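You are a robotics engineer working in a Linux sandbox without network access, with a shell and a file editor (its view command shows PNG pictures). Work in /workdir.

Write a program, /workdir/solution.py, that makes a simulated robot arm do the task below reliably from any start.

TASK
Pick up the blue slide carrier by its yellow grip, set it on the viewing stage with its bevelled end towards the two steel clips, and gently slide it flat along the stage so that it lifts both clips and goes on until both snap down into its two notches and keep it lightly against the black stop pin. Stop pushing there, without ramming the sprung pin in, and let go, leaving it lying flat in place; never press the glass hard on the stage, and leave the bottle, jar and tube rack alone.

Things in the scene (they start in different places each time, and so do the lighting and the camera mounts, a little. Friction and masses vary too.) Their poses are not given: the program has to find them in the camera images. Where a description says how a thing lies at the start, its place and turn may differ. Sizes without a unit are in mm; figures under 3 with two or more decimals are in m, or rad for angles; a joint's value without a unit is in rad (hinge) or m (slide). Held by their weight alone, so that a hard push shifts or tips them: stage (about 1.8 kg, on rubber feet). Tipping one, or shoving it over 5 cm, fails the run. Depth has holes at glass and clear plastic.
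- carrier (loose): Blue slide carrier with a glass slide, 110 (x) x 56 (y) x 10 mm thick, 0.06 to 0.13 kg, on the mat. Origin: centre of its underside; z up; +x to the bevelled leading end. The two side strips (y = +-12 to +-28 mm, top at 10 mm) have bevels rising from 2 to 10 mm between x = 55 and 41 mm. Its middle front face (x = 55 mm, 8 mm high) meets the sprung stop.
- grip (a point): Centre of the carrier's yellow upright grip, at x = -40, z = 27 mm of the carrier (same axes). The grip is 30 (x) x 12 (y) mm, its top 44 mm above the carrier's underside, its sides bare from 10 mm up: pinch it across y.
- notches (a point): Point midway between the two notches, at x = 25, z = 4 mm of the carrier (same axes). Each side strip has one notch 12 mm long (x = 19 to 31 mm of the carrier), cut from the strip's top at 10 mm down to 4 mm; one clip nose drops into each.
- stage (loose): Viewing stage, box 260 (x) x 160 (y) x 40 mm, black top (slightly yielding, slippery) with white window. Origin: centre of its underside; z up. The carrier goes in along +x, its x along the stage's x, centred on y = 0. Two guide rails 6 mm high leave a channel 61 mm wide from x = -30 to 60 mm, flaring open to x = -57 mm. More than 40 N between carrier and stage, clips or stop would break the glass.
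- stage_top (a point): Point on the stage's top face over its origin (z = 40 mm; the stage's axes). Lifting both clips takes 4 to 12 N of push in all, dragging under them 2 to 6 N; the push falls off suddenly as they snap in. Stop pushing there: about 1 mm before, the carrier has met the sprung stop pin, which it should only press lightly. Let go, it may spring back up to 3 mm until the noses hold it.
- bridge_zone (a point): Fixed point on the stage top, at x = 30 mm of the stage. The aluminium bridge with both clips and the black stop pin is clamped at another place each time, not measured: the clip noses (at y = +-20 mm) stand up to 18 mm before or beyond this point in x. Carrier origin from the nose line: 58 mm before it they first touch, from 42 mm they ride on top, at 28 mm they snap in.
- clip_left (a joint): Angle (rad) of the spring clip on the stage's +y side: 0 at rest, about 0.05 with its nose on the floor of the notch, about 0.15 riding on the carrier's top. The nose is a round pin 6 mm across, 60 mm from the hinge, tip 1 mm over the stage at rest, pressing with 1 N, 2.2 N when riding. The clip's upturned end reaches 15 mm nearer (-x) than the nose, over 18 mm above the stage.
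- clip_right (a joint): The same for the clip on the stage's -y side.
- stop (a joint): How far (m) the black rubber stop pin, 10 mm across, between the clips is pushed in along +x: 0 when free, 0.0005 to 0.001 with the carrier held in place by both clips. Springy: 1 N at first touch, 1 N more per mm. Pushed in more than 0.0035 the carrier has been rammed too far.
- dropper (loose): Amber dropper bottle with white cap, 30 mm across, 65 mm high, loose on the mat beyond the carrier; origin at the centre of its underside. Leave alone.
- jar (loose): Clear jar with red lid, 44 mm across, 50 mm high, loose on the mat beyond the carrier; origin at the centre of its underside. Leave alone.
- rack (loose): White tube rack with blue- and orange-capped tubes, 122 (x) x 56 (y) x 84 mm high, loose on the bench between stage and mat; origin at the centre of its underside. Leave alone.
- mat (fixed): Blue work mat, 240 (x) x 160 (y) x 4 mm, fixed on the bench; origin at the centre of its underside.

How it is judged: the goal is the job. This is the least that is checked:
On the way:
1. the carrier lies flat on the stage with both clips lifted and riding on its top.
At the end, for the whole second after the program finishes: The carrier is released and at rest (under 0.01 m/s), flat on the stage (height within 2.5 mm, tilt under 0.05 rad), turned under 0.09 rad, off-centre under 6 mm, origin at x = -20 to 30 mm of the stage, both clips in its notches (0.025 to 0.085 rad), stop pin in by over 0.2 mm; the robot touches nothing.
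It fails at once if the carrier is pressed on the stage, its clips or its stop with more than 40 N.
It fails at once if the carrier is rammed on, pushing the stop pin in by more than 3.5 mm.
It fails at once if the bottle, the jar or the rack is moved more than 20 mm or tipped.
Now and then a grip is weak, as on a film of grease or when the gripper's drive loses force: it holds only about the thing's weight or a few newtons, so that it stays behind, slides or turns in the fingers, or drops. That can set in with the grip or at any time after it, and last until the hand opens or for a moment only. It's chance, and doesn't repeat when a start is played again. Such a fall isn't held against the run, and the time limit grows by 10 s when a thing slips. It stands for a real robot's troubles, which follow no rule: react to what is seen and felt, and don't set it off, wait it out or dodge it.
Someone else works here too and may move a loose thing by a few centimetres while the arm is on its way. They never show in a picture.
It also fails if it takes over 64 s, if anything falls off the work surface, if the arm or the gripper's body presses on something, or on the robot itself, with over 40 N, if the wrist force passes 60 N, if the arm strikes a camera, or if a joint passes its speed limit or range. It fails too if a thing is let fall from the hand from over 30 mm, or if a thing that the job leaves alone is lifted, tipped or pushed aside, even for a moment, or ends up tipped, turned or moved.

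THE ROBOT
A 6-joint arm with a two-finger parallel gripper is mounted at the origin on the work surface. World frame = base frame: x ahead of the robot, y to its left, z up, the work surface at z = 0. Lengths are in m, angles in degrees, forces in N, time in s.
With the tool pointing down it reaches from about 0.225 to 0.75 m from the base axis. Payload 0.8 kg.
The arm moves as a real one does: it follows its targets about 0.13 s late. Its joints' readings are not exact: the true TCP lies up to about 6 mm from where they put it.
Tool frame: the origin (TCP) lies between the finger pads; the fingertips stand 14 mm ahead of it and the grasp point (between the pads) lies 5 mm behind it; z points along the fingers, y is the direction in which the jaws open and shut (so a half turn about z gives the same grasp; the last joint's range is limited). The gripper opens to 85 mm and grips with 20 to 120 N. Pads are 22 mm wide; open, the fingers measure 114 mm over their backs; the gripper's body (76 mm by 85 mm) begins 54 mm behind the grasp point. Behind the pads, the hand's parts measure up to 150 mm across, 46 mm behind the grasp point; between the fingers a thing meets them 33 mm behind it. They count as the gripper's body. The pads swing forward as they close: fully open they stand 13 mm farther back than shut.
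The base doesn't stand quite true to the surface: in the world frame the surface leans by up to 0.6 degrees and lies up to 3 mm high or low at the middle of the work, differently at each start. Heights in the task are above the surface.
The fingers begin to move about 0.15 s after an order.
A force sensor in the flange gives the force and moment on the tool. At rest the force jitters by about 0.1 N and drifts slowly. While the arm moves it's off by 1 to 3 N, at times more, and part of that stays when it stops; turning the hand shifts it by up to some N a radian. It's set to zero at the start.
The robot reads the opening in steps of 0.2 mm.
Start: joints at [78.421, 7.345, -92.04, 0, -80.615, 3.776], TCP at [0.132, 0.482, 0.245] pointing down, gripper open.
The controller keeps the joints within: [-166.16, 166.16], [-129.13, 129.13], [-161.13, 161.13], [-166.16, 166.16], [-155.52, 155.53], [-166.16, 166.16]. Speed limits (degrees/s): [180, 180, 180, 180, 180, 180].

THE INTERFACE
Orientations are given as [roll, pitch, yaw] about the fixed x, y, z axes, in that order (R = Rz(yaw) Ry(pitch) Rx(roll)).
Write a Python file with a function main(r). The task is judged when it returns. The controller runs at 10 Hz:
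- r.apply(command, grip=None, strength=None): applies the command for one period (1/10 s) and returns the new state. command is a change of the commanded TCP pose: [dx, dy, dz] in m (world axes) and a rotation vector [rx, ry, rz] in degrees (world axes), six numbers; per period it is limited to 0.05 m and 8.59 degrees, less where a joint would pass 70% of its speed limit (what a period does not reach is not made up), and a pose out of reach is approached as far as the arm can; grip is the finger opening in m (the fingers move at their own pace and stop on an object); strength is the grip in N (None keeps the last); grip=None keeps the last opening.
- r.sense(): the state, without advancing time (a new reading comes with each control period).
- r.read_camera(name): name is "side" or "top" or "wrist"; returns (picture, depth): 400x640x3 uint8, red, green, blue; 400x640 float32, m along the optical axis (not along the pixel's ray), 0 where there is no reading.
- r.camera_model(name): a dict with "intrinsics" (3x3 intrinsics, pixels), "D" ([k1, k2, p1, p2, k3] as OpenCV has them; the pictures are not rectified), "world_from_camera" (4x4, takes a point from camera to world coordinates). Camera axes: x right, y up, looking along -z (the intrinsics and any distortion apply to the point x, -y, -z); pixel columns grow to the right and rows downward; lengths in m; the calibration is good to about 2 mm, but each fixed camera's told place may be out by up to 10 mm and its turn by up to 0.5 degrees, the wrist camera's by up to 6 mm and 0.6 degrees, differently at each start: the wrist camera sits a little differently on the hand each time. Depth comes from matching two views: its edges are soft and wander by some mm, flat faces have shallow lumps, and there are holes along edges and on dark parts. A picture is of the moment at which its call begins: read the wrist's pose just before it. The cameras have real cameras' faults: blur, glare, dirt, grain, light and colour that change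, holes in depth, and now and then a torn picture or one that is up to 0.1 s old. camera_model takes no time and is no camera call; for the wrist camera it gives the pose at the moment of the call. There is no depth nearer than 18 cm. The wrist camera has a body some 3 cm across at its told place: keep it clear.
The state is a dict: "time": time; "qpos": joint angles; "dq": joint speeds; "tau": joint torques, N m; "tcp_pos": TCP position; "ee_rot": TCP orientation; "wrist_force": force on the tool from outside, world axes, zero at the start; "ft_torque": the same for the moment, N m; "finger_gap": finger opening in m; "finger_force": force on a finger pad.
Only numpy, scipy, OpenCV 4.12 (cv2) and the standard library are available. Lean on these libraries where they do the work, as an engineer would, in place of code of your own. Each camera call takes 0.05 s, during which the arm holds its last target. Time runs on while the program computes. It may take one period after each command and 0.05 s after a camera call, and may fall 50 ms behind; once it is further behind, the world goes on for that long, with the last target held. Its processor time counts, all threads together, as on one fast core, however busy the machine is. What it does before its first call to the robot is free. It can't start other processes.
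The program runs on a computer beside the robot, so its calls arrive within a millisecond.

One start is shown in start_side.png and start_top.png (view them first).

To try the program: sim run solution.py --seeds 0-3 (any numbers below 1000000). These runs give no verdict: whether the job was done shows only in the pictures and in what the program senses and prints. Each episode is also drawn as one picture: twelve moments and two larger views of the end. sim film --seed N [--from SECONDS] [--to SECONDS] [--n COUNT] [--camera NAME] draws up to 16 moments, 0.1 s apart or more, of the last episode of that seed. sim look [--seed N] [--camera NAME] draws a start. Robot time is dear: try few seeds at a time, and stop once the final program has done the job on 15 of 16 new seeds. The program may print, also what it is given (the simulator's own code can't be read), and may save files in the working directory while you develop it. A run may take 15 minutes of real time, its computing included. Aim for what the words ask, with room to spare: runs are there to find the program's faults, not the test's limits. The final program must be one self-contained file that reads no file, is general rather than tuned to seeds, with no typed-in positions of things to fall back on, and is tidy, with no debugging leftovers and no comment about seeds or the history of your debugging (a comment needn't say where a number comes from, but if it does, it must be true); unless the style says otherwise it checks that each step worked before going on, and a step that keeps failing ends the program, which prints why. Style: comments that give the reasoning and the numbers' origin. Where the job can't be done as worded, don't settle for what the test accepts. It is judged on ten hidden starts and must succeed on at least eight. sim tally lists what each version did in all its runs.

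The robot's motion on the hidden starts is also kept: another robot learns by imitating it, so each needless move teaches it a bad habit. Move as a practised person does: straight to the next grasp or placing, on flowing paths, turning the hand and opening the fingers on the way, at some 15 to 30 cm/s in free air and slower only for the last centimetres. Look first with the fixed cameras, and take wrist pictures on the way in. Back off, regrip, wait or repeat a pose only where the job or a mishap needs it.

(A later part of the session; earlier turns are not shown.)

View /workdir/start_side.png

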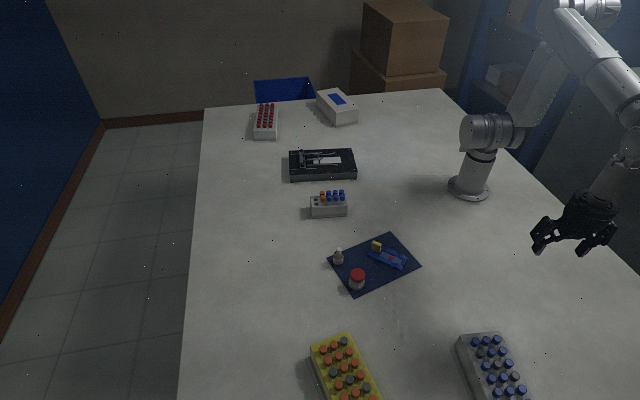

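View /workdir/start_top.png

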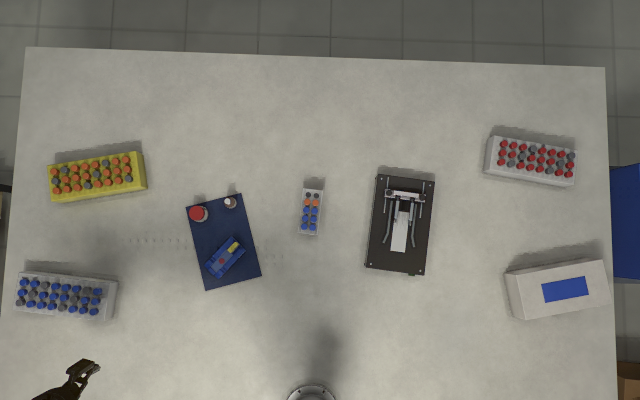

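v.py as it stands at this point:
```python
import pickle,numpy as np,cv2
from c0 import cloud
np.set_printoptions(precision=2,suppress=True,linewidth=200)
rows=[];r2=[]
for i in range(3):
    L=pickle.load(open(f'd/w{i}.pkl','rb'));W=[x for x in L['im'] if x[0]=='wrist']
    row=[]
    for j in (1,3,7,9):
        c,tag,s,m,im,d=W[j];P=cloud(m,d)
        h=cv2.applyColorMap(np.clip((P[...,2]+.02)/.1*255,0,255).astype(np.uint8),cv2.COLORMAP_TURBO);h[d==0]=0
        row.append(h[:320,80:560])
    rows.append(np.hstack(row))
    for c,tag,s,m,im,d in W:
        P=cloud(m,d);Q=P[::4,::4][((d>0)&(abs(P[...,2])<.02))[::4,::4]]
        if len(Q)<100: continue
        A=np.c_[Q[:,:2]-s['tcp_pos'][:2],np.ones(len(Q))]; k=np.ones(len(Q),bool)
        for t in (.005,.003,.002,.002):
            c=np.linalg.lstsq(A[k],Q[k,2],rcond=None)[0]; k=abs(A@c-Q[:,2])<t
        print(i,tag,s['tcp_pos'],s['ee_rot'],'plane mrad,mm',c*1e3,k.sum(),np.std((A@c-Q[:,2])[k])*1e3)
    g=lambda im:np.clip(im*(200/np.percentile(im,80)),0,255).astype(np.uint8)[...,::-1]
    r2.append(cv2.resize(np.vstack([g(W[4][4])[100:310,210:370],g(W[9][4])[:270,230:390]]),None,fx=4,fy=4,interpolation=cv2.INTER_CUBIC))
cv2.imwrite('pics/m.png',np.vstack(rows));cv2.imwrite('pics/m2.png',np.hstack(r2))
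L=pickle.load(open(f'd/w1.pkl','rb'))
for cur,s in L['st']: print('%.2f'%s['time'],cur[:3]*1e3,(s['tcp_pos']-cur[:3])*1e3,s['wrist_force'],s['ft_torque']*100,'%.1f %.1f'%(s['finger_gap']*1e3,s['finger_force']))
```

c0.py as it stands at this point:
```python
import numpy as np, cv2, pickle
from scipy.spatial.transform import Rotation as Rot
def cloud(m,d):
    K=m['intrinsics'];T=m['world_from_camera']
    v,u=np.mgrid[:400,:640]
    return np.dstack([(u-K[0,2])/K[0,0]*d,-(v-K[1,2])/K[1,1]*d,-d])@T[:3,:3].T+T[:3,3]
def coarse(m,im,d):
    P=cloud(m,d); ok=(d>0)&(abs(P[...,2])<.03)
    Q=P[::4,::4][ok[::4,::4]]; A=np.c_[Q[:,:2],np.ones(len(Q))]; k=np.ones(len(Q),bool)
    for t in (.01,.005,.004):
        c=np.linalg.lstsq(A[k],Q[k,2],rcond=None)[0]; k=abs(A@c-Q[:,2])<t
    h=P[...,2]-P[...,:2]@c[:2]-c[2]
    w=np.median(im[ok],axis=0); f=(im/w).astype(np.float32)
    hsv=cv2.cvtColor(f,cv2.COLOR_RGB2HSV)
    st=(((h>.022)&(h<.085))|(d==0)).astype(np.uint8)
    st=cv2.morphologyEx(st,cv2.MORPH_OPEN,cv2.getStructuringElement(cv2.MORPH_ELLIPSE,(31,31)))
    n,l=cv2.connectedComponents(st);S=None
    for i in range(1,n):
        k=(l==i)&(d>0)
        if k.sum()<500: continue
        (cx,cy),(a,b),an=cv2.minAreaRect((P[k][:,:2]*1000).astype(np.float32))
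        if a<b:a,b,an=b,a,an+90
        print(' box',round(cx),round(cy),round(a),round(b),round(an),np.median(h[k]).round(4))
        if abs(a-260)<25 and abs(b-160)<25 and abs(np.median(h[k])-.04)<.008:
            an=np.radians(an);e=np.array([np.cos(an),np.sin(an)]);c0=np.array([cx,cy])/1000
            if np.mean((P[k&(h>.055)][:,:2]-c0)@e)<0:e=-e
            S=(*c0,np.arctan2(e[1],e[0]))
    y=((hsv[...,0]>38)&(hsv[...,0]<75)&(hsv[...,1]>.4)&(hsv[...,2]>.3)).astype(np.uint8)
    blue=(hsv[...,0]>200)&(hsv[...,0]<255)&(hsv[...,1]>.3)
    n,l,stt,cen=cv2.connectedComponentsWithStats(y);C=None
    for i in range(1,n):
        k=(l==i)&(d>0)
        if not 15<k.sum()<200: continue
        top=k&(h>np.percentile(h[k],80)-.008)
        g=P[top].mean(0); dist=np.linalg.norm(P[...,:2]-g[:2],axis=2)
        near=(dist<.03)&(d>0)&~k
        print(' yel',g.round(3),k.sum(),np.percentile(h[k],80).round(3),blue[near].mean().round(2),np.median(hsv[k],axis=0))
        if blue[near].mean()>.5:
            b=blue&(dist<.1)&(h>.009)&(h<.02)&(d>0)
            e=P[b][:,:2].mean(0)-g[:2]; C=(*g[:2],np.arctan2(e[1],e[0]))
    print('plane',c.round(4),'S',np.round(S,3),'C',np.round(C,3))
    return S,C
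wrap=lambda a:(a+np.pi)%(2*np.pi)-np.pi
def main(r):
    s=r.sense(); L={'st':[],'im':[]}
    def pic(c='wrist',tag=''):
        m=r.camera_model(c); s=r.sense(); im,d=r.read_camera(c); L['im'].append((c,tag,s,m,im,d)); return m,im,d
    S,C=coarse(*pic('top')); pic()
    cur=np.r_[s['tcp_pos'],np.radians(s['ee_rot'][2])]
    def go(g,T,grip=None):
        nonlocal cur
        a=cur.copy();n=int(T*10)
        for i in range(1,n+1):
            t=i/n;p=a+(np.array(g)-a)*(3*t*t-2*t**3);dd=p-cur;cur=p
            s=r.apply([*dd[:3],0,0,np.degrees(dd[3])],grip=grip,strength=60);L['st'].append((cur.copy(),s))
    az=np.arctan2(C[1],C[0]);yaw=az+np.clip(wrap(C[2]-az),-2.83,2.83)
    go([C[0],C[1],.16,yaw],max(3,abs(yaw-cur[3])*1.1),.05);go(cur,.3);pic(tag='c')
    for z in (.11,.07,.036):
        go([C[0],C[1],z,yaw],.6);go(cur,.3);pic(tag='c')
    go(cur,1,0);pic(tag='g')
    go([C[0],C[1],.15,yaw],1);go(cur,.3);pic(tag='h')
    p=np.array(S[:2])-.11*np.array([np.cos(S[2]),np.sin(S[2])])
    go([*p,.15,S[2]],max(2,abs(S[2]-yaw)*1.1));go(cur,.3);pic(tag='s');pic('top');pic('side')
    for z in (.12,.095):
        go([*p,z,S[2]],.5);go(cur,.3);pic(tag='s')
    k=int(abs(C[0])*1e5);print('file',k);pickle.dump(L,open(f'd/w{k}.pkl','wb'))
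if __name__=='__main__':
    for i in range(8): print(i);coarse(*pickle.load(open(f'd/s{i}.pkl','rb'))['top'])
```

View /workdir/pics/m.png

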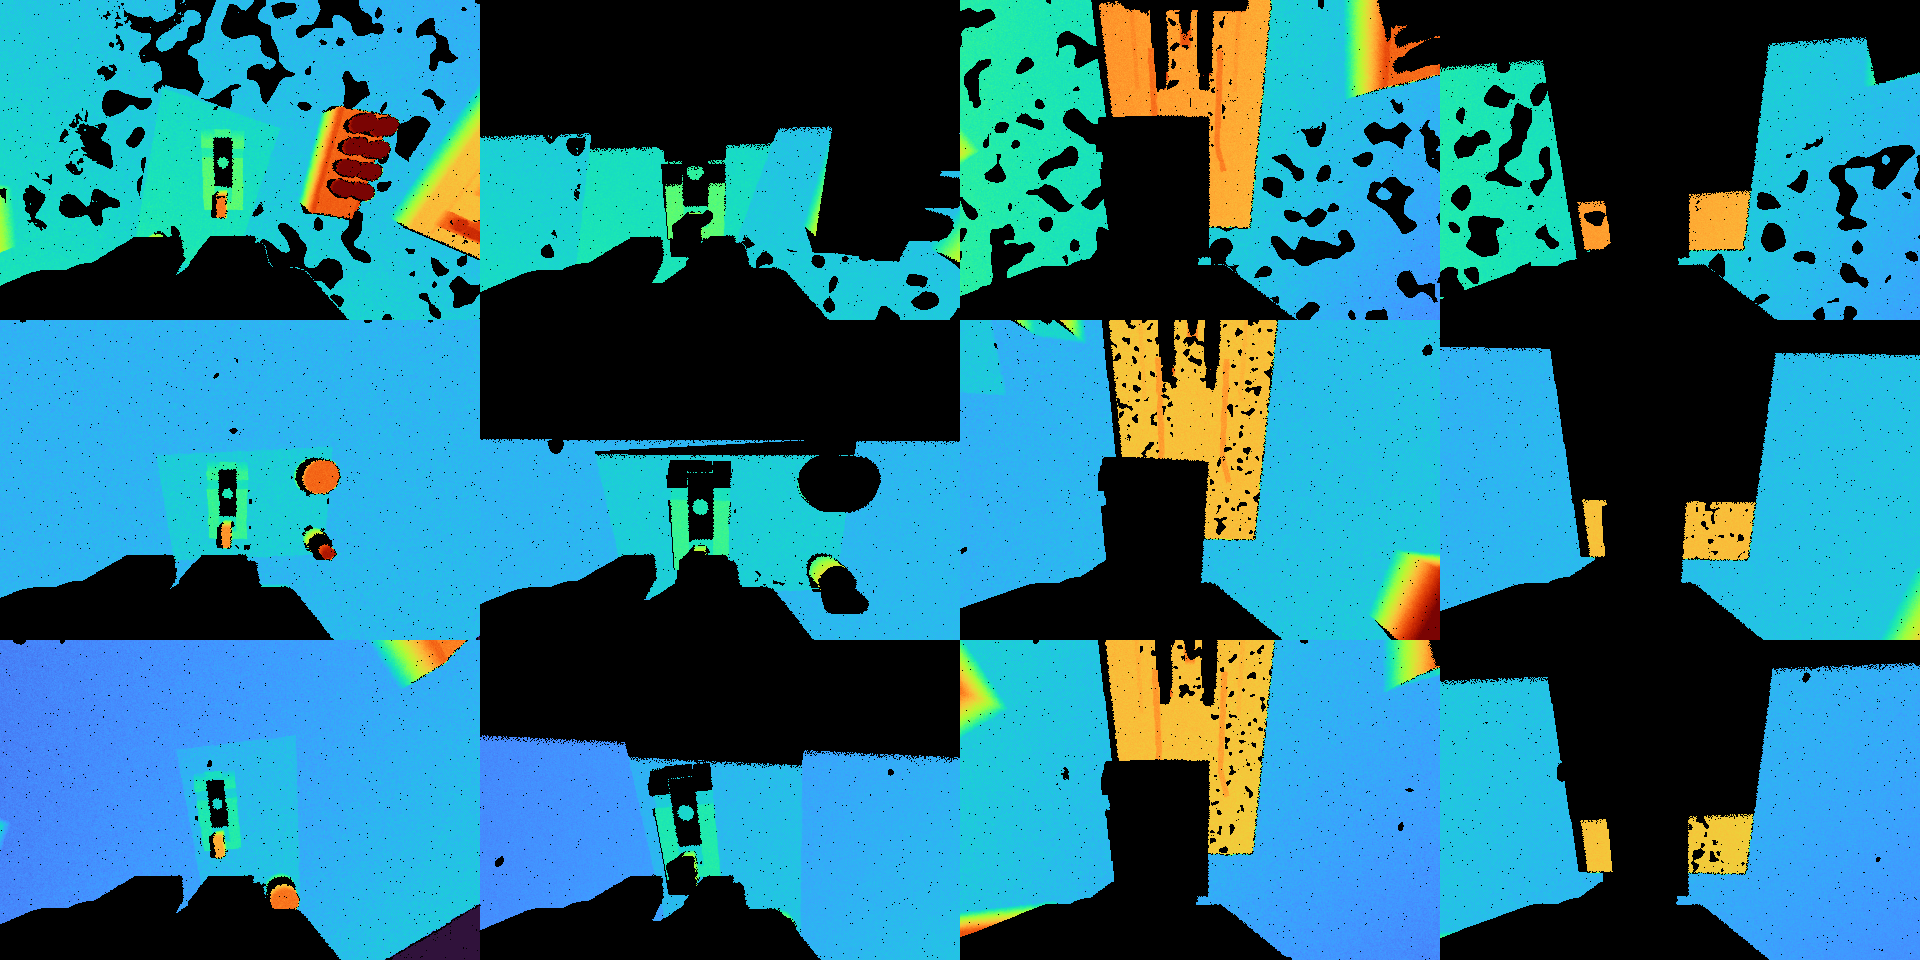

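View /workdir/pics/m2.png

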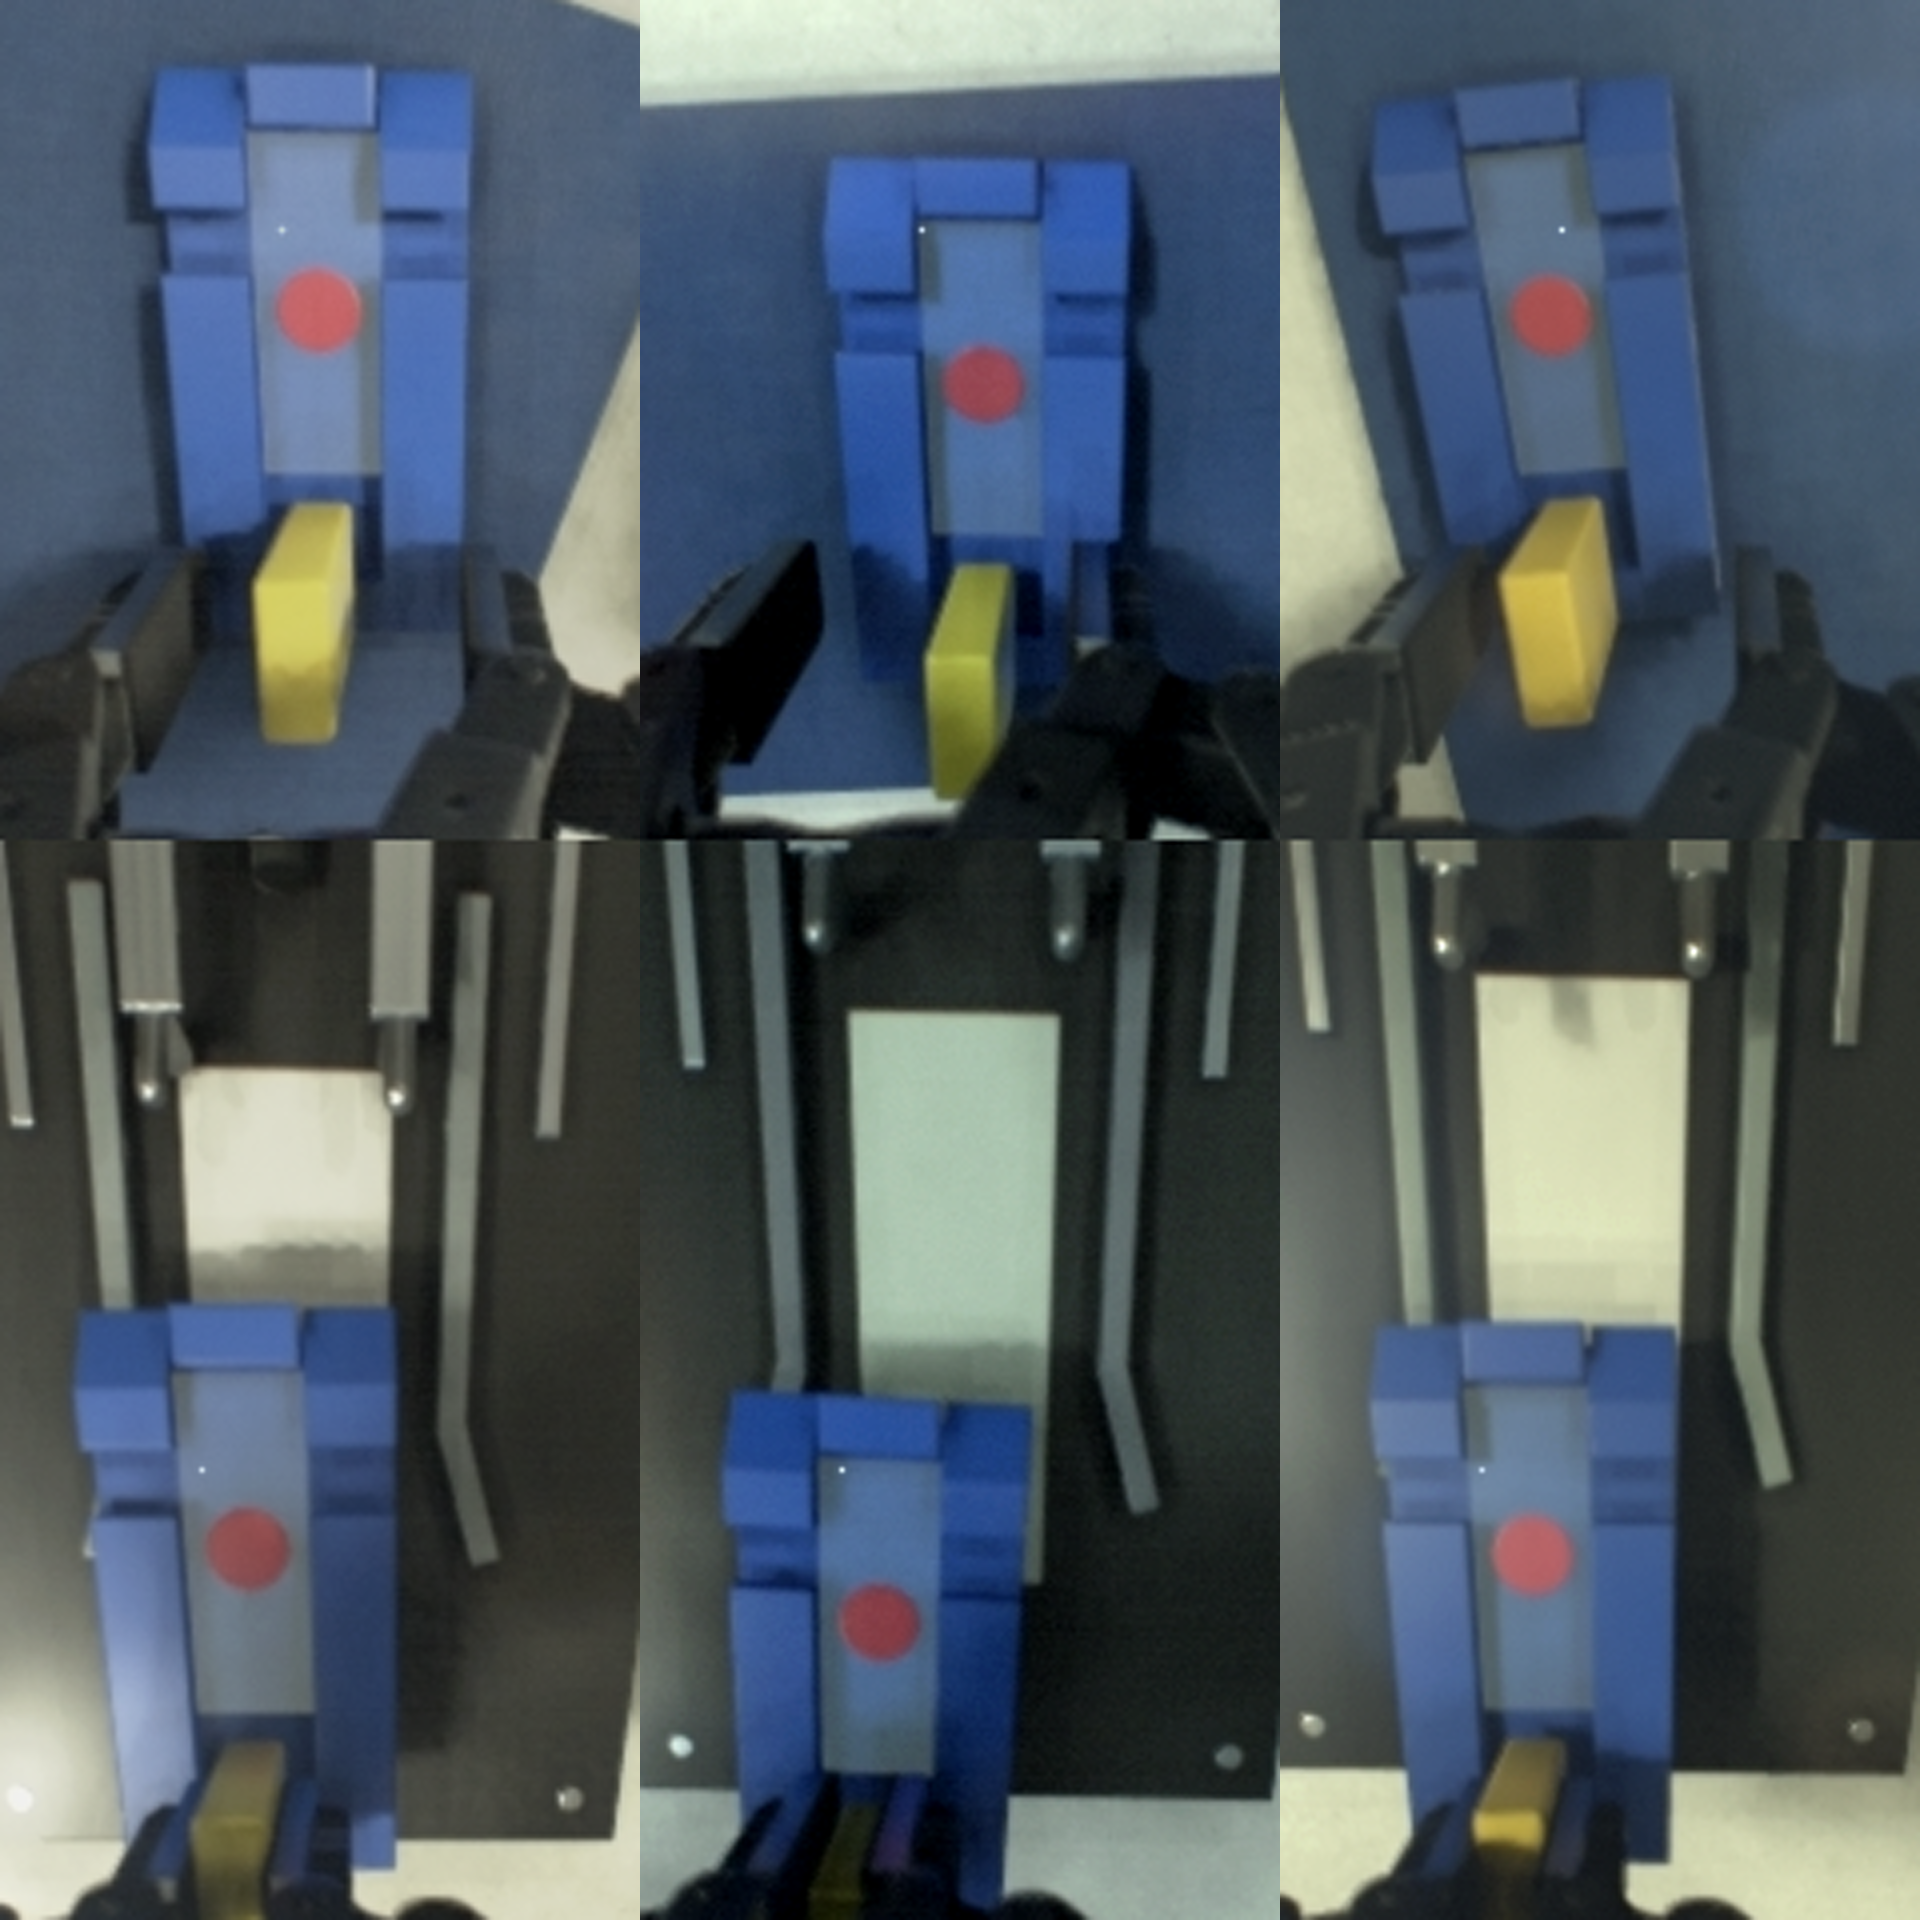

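```bash
cd /workdir; cat > p1.py <<'E'
import cv2, numpy as np, pickle
from scipy.ndimage import map_coordinates
from scipy.optimize import least_squares
from scipy.spatial.transform import Rotation
MM=1e-3
def pose(x=0,y=0,z=0,roll=0,pitch=0,yaw=0):
    T=np.eye(4);T[:3,:3]=Rotation.from_euler('xyz',[roll,pitch,yaw]).as_matrix();T[:3,3]=x,y,z;return T
def coords(T): return np.r_[T[:3,3],Rotation.from_matrix(T[:3,:3]).as_euler('xyz')]
def moved(T,p): return np.asarray(p)@T[:3,:3].T+T[:3,3]
inv=np.linalg.inv
class View:
    def __init__(s,st,m,im,d):
        s.K=m['intrinsics'];s.cam=m['world_from_camera']@np.diag([1,-1,-1,1.]);s.d=d;s.im=im
        s.hand=pose(*st['tcp_pos'],*np.radians(st['ee_rot']))@pose(roll=np.pi)
        v,u=np.mgrid[:400,:640];K=s.K
        P=moved(s.cam,np.dstack([(u-K[0,2])/K[0,0]*d,(v-K[1,2])/K[1,1]*d,d]));s.P=P
        ok=((d>0)&(abs(P[...,2])<.025))[::4,::4];Q=P[::4,::4][ok];A=np.c_[Q[:,:2],np.ones(len(Q))]
        col=im[::4,::4][ok].astype(float);g=col[:,2]<1.4*col[:,0];k=g
        for t in (.005,.003,.002,.002):
            c=np.linalg.lstsq(A[k],Q[k,2],rcond=None)[0]; k=g&(abs(A@c-Q[:,2])<t)
        s.c=c;s.rgb=(im/np.median(col[k],axis=0)).astype(np.float32);s.h=P[...,2]-P[...,:2]@c[:2]-c[2]
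    def level(s,x,y,h,yaw):
        T=pose(x,y,s.c@[x,y,1]+h,s.c[1],-s.c[0])@pose(yaw=yaw);return T
    def px(s,p):
        q=moved(inv(s.cam),p);return q[...,:2]/q[...,2:]*np.diag(s.K)[:2]+s.K[:2,2]
    def ortho(s,T,z,xr,yr,res):
        x,y=np.meshgrid(np.arange(xr[1],xr[0],-res),np.arange(yr,-yr,-res),indexing='ij')
        uv=s.px(moved(T,np.dstack([x,y,0*x+z])*MM)).astype(np.float32)
        return cv2.remap(s.rgb,uv,None,cv2.INTER_CUBIC)
def segs(L,step=4):
    P=[];D=[]
    for a,b in L:
        a=np.array(a,float);b=np.array(b,float);n=max(2,int(np.linalg.norm(b-a)/step))
        for m in (1,-1):
            for t in (np.arange(n)+.5)/n: P.append((a+t*(b-a))*[1,m,1]);D.append((b-a)*[1,m,1]/np.linalg.norm(b-a))
    return np.array(P)*MM,np.array(D)
def fit(v,T,M,rs):
    P,D=M
    for R in rs:
        uv=v.px(moved(T,P));t=v.px(moved(T,P+D*MM))-uv;n=t[:,::-1]*[1,-1];n/=np.linalg.norm(n,axis=1)[:,None]
        o=np.arange(-R-1,R+1.01,.25);S=cv2.remap(np.sqrt(v.rgb),(uv[:,None]+o[:,None]*n[:,None]).astype(np.float32),None,cv2.INTER_CUBIC)
        g=np.linalg.norm(S[:,8:]-S[:,:-8],axis=2);k=g.argmax(1);ok=(g.max(1)>.06)&(k>0)&(k<g.shape[1]-1);e=uv+o[4:-4][k][:,None]*n
        f=lambda q:((v.px(moved(T@pose(q[0]*MM,q[1]*MM,yaw=q[2]*.01),P))-e)*n).sum(1)[ok]
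        r=least_squares(f,np.zeros(3),loss='cauchy',f_scale=R/5);q=r.x;T=T@pose(q[0]*MM,q[1]*MM,yaw=q[2]*.01)
    return T,np.mean(abs(r.fun)<.7)*ok.mean()
CM=segs([((-50,28,10),(18,28,10)),((32,28,10),(40,28,10)),((-20,12,10),(18,12,10)),((55,0,8),(55,11,8)),((55,14,2),(55,27,2)),((19,14,10),(19,27,10)),((31,14,10),(31,27,10))],3)
SM=segs([((-125,80,40),(100,80,40)),((-130,35,40),(-130,78,40))],4)
def show(o,xr,yr,res):
    I=np.clip(o**.7*220,0,255).astype(np.uint8)[...,::-1].copy()
    for x in range(xr[0]//10*10,xr[1],10):
        r=int(round((xr[1]-x)/res));I[r:r+1,::4]=(0,255,255);cv2.putText(I,str(x),(0,r),0,.4,(0,0,255))
    for y in range(-yr//10*10,yr,10):
        c=int(round((yr-y)/res));I[::4,c:c+1]=(0,255,255)
    return I
if __name__=='__main__':
  np.set_printoptions(precision=2,suppress=True,linewidth=200);np.seterr(all='ignore')
  A=[];B=[]
  for i,S in enumerate([(.567,.207,-.286),(.447,-.184,.28),(.499,.282,-.244)]):
    L=pickle.load(open(f'd/w{i}.pkl','rb'));W=[View(*x[2:]) for x in L['im'] if x[0]=='wrist']
    print('q',[x[2]['qpos'] for x in L['im']][2], np.abs([s['dq'] for _,s in L['st']]).max(0))
    for j in range(1,6):
        v=W[j];f=v.rgb;win=np.zeros((400,640),bool);win[100:310,250:335]=1
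        def at(m,h):
            y,x=np.nonzero(m&win);r=v.cam[:3,:3]@inv(v.K)@[x.mean(),y.mean(),1];o=v.cam[:3,3];n=np.r_[-v.c[:2],1]
            return o+r*(h+v.c[2]-n@o)/(n@r)
        red=(f[...,0]>1.5*f[...,1])&(f[...,0]>f[...,2]);yel=(f[...,1]>1.4*f[...,2])&(f[...,1]>.25)
        d=at(red,.01)
        if j<5: g=at(yel,.031);yaw=np.arctan2(*(d-g)[1::-1])
        else: yaw=coords(v.hand)[5]
        T=v.level(*d[:2],.004,yaw)@pose(-.012);T,q=fit(v,T,CM,(4,3,2,2))
        print(i,j,coords(T)*1e3,round(q,2),'dot',moved(inv(T),d)*1e3,'h',np.median(v.h[red&win&(v.d>0)])*1e3,'r',np.sqrt((red&win).sum()/np.pi)*moved(inv(v.cam),d)[2]/.195,'yel',moved(inv(T),g)*1e3)
        if j==4:A.append(show(v.ortho(T,6,(-70,70),40,.16),(-70,70),40,.16))
    print('in hand',coords(inv(v.hand)@T)*1e3)
    for j in (7,8,9):
        v=W[j];T,q=fit(v,v.level(*S[:2],.04,S[2]),SM,(25,12,6,3,2));S=coords(T)[[0,1,5]];print(coords(T)*1e3,q)
        if j==7:
            B.append(show(v.ortho(T,40,(-140,110),90,.25),(-140,110),90,.25));Q=moved(inv(T),v.P[v.d>0])*1e3
            print('top',np.median(Q[(abs(Q[:,1])<75)&(abs(Q[:,1])>55)&(abs(Q[:,0])<100),2]))
  cv2.imwrite('pics/m.png',np.hstack(A));cv2.imwrite('pics/m2.png',np.hstack(B))
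E
python3 p1.py 2>&1 | grep -v -i warn
```

View /workdir/pics/m.png

View /workdir/pics/m2.png

```text
  return _methods._mean(a, axis=axis, dtype=dtype,
q [-11.46  38.33 -62.23   0.01 -79.42 162.91] [36.76 23.58 26.79  0.99 17.05 55.93]
0 1 [ 756.43 -182.39   13.82   -3.8   -14.45 -205.45] 0.23 dot [6.41 2.72 6.  ] h 9.292498590026486 r 24.931013354901005 yel [-94.6  -7.5  27. ]
0 2 [ 750.24 -179.78   13.63   -3.6   -14.31 -212.05] 0.19 dot [7.46 0.34 6.  ] h 9.252324937713535 r 23.343954822766822 yel [-87.74  -8.52  27.  ]
0 3 [  619.46  -171.14    11.78     7.53    12.56 -3060.5 ] 0.83 dot [12.2   0.12  6.  ] h 9.290361053417612 r 7.393932653141477 yel [-42.26   1.65  27.  ]
0 4 [  619.23  -170.79    11.69     7.58    12.92 -3055.42] 0.74 dot [12.34  0.02  6.  ] h nan r 7.427782191406516 yel [-42.32   2.23  27.  ]
0 5 [  619.04  -168.84    11.69     7.95    12.81 -3033.89] 0.82 dot [12.36  0.03  6.  ] h nan r 7.441702928683068 yel [-42.25   5.11  26.97]
in hand [ 38.11  -1.76 -24.59   7.66  12.4    9.06]
[ 578.1   206.86   50.63   20.91   -5.57 -300.06] 0.4469696969696969
top 0.38980326921914804
[ 581.1   207.47   50.64   20.96   -5.6  -300.69] 0.40151515151515155
[ 570.44  212.5    50.57   21.01   -5.45 -300.24] 0.3181818181818182
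q [ 17.24  12.88 -96.64   0.01 -70.48 -82.51] [35.72 18.45 19.93  0.19 20.21 44.54]
1 1 [  484.8     72.84     8.4      2.01    -0.22 -2155.46] 0.07 dot [14.43  2.96  6.  ] h 9.371567510295755 r 13.278851340600108 yel [-30.55   1.49  27.  ]
1 2 [  496.31    98.55     8.43     1.3      1.42 -3057.32] 0.18 dot [11.28  1.43  6.  ] h 9.519853383291318 r 11.792874167308124 yel [-9.22 -1.72 27.  ]
1 3 [ 492.02  119.27    8.44   -0.49    1.86 2213.24] 0.16 dot [ 9.06 -3.46  6.  ] h 9.605088311014141 r 9.57770944351219 yel [-22.45   0.62  27.  ]
1 4 [ 499.56  143.43    8.46   -1.33    1.36 1726.03] 0.86 dot [12.19 -0.15  6.  ] h nan r 7.640992416933059 yel [-41.8    1.95  27.  ]
1 5 [ 494.5   142.96    8.47   -1.43    0.96 1691.21] 0.89 dot [12.11 -0.11  6.  ] h nan r 7.603586283546567 yel [-41.98  -4.58  27.  ]
in hand [ 23.04   2.3  -28.32  -0.47   0.83 -49.37]
[ 466.37 -180.82   44.94   -5.37    3.08  258.01] 0.4242424242424242
top 0.6898967347187603
[ 468.16 -178.58   44.96   -5.36    2.94  259.02] 0.40151515151515155
[ 470.13 -175.99   44.97   -5.31    2.99  259.13] 0.36363636363636365
q [ -23.57   42.36  -56.08    0.01  -81.53 -159.44] [ 70.53  45.16  51.82   1.73  16.87 115.85]
2 1 [ 596.8  -291.38    4.78  -12.79    8.72 2459.44] 0.77 dot [11.9   0.48  6.  ] h 9.611884113106953 r 7.452524018083114 yel [-42.33   2.2   27.  ]
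2 2 [ 596.54 -291.27    4.69  -12.76    8.71 2459.57] 0.78 dot [12.22  0.74  6.  ] h 9.569555724549383 r 7.25676353192872 yel [-42.96   2.51  27.  ]
2 3 [ 596.37 -291.28    4.62  -12.79    8.8  2458.58] 0.66 dot [12.17  0.68  6.  ] h 9.602006967360817 r 7.476996377690749 yel [-42.04   2.5   27.  ]
2 4 [ 596.2  -291.19    4.57  -12.94    8.82 2458.76] 0.51 dot [12.2   0.75  6.  ] h nan r 7.554343765262804 yel [-42.06   2.98  27.  ]
2 5 [ 603.68 -283.48    4.78  -13.58    7.24 2370.68] 0.81 dot [12.19 -0.03  6.  ] h nan r 7.576260792397218 yel [-42.16  10.01  26.95]
in hand [ 36.06  -1.57 -31.43 -13.57   6.7   -1.31]
[ 522.56  275.68   45.18   10.88   -8.35 -262.63] 0.4166666666666667
top 0.6114465349116305
[ 525.08  276.88   45.21   10.81   -8.63 -261.16] 0.3939393939393939
[ 527.64  278.13   45.14   10.88   -8.39 -260.53] 0.3560606060606061
```

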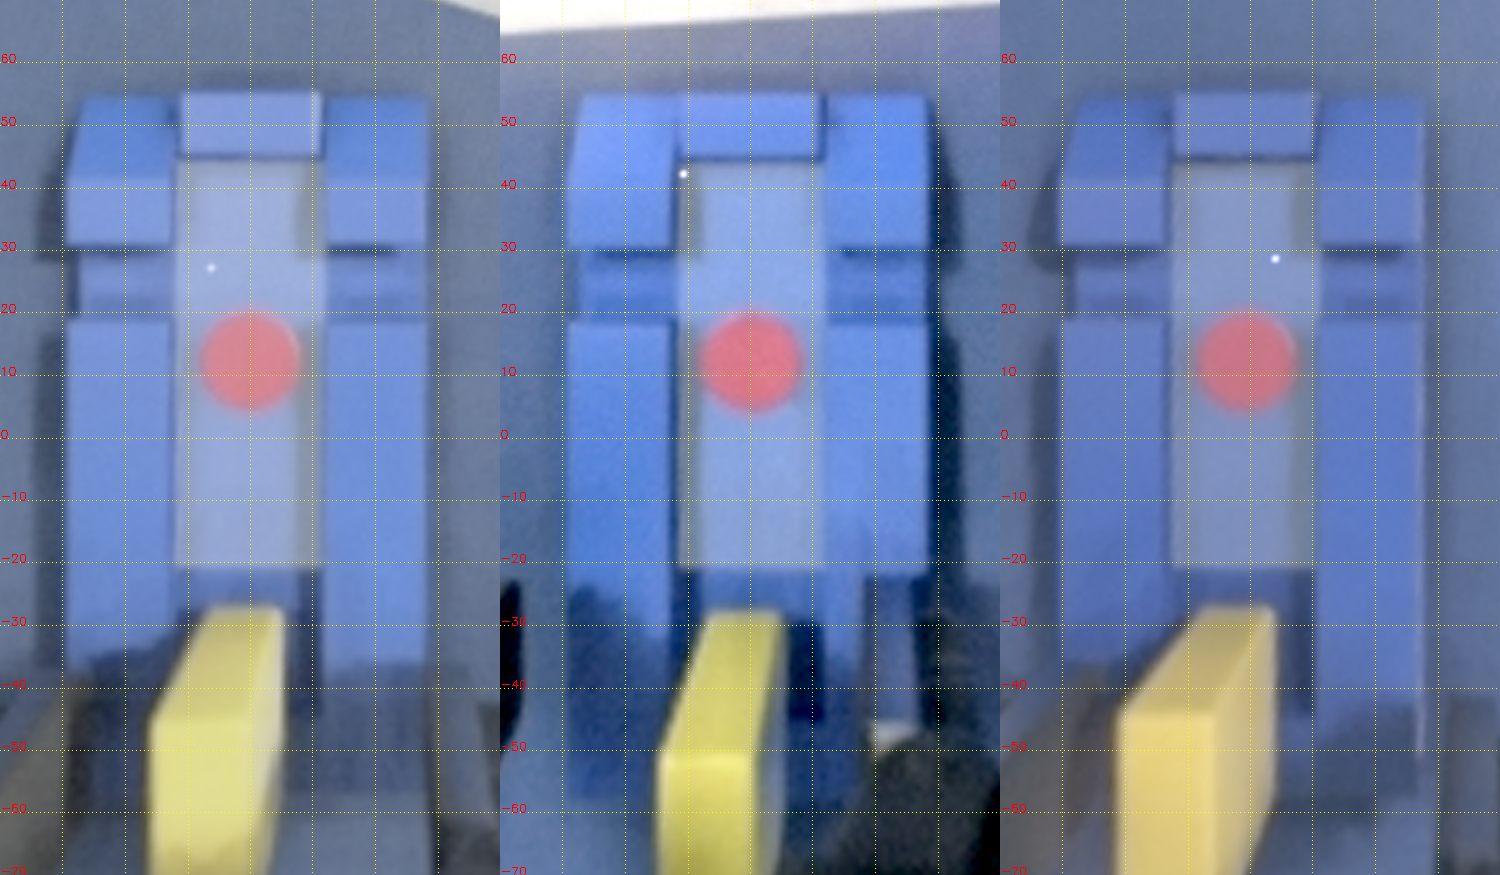

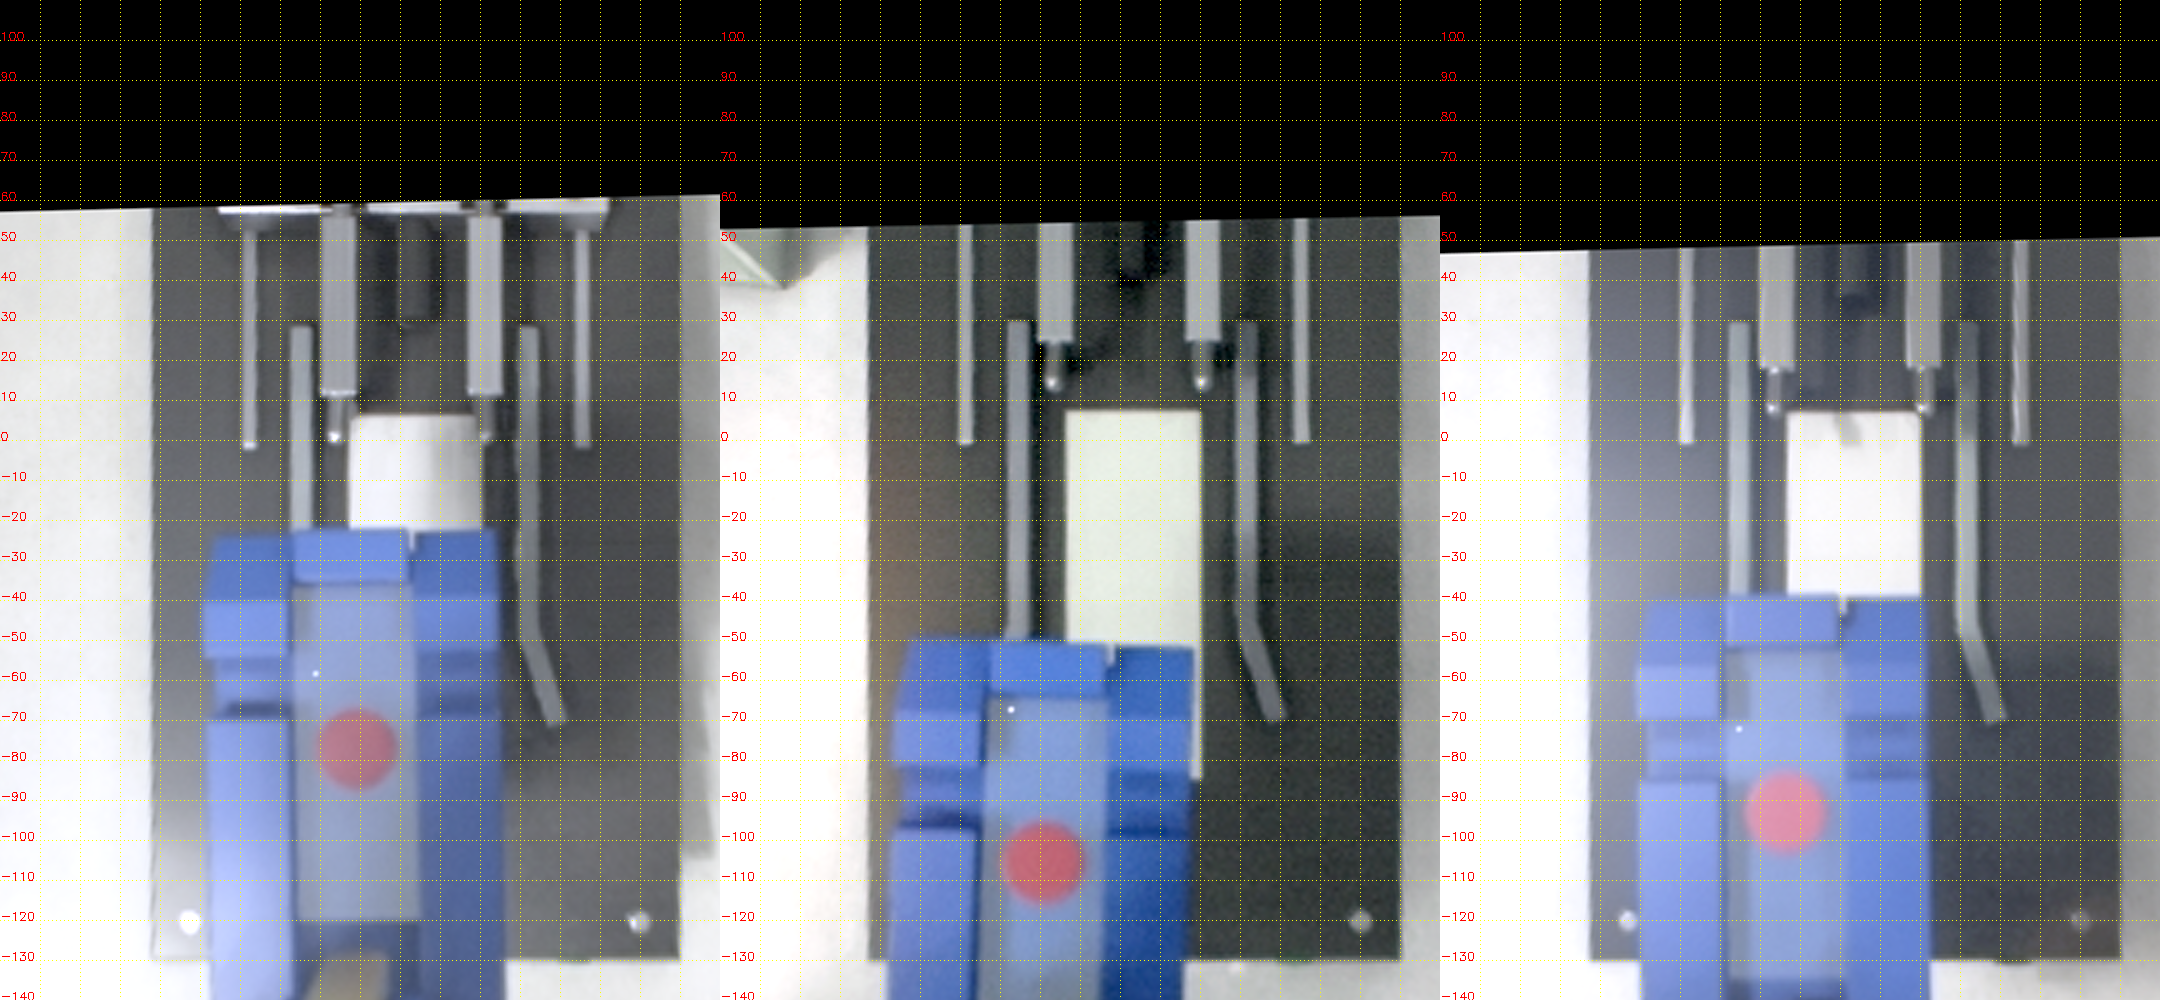

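```bash
cd /workdir; sed -i 's/v.level(\*S\[:2\],.04,S\[2\])/v.level(*S[:2],0,S[2])/' p1.py; python3 p1.py 2>&1 | grep -E "^\[|top"
cat > v.py <<'E'
from p1 import *
import c0,io,contextlib
np.set_printoptions(precision=0,suppress=True,linewidth=250)
for i in range(3):
    o=pickle.load(open(f'd/s{i}.pkl','rb'))
    with contextlib.redirect_stdout(io.StringIO()): S,C=c0.coarse(*o['top'])
    v=View(o['s'],*o['top']);T,q=fit(v,v.level(*S[:2],0,S[2]),SM,(3,2));Q=moved(inv(T),v.P[v.d>0])*1e3
    for y in (0,20): print(y,np.array([np.median(Q[(abs(abs(Q[:,1])-y)<3)&(abs(Q[:,0]-x)<2.5),2]) for x in range(0,130,5)]))
E
python3 v.py
```

View /workdir/pics/m2.png

```text
[ 557.65  201.76   10.3    20.92   -5.55 -301.03] 0.9166666666666667
top 40.28752315213254
[ 557.35  201.53   10.26   20.96   -5.58 -301.3 ] 0.8484848484848484
[ 539.58  206.79   10.11   21.02   -5.43 -301.25] 0.7651515151515151
[ 453.93 -196.      5.05   -5.37    3.09  258.64] 0.9090909090909091
top 40.60264538893483
[ 453.77 -195.91    5.08   -5.36    2.94  259.46] 0.8560606060606061
[ 453.67 -195.77    5.11   -5.3     3.    260.63] 0.7424242424242424
[ 505.34  268.67    4.94   10.88   -8.35 -262.11] 0.8787878787878788
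top 40.51909259090897
[ 505.1   268.84    4.92   10.81   -8.63 -261.51] 0.8560606060606061
[ 505.    268.98    4.82   10.88   -8.39 -260.72] 0.8106060606060607
0 [41. 40. 40. 40. 41. 40. 40. 41. 40. 42. 41. 40. 43. 49. 48. 50. 48. 50. 51. 54. 54. 63. 62. 52. 44. 42.]
20 [41. 41. 41. 40. 41. 43. 50. 51. 58. 59. 57. 56. 58. 57. 50. 58. 60. 54. 55. 57. 59. 64. 59. 49. 42. 39.]
0 [43. 43. 43. 44. 42. 43. 43. 42. 41. 42. 42. 41. 40. 41. 40. 46. 49. 48. 48. 48. 50. 52. 56. 63. 59. 41.]
20 [41. 42. 41. 41. 43. 41. 43. 49. 55. 56. 59. 62. 62. 60. 61. 60. 57. 61. 57. 54. 53. 56. 61. 64. 59. 48.]
0 [40. 40. 43. 42. 43. 42. 41. 40. 42. 43. 42. 42. 40. 44. 50. 49. 49. 50. nan 52. 56. 61. 62. 54. 42. 37.]
20 [38. 39. 39. 41. 39. 42. 44. 47. 56. 59. 58. 56. 59. 59. 55. 60. 60. 56. 55. 55. 57. 64. 63. 57. 46. 41.]
numpy/_core/fromnumeric.py:3860: RuntimeWarning: Mean of empty slice.
  return _methods._mean(a, axis=axis, dtype=dtype,
numpy/_core/_methods.py:144: RuntimeWarning: invalid value encountered in scalar divide
  ret = ret.dtype.type(ret / rcount)
```

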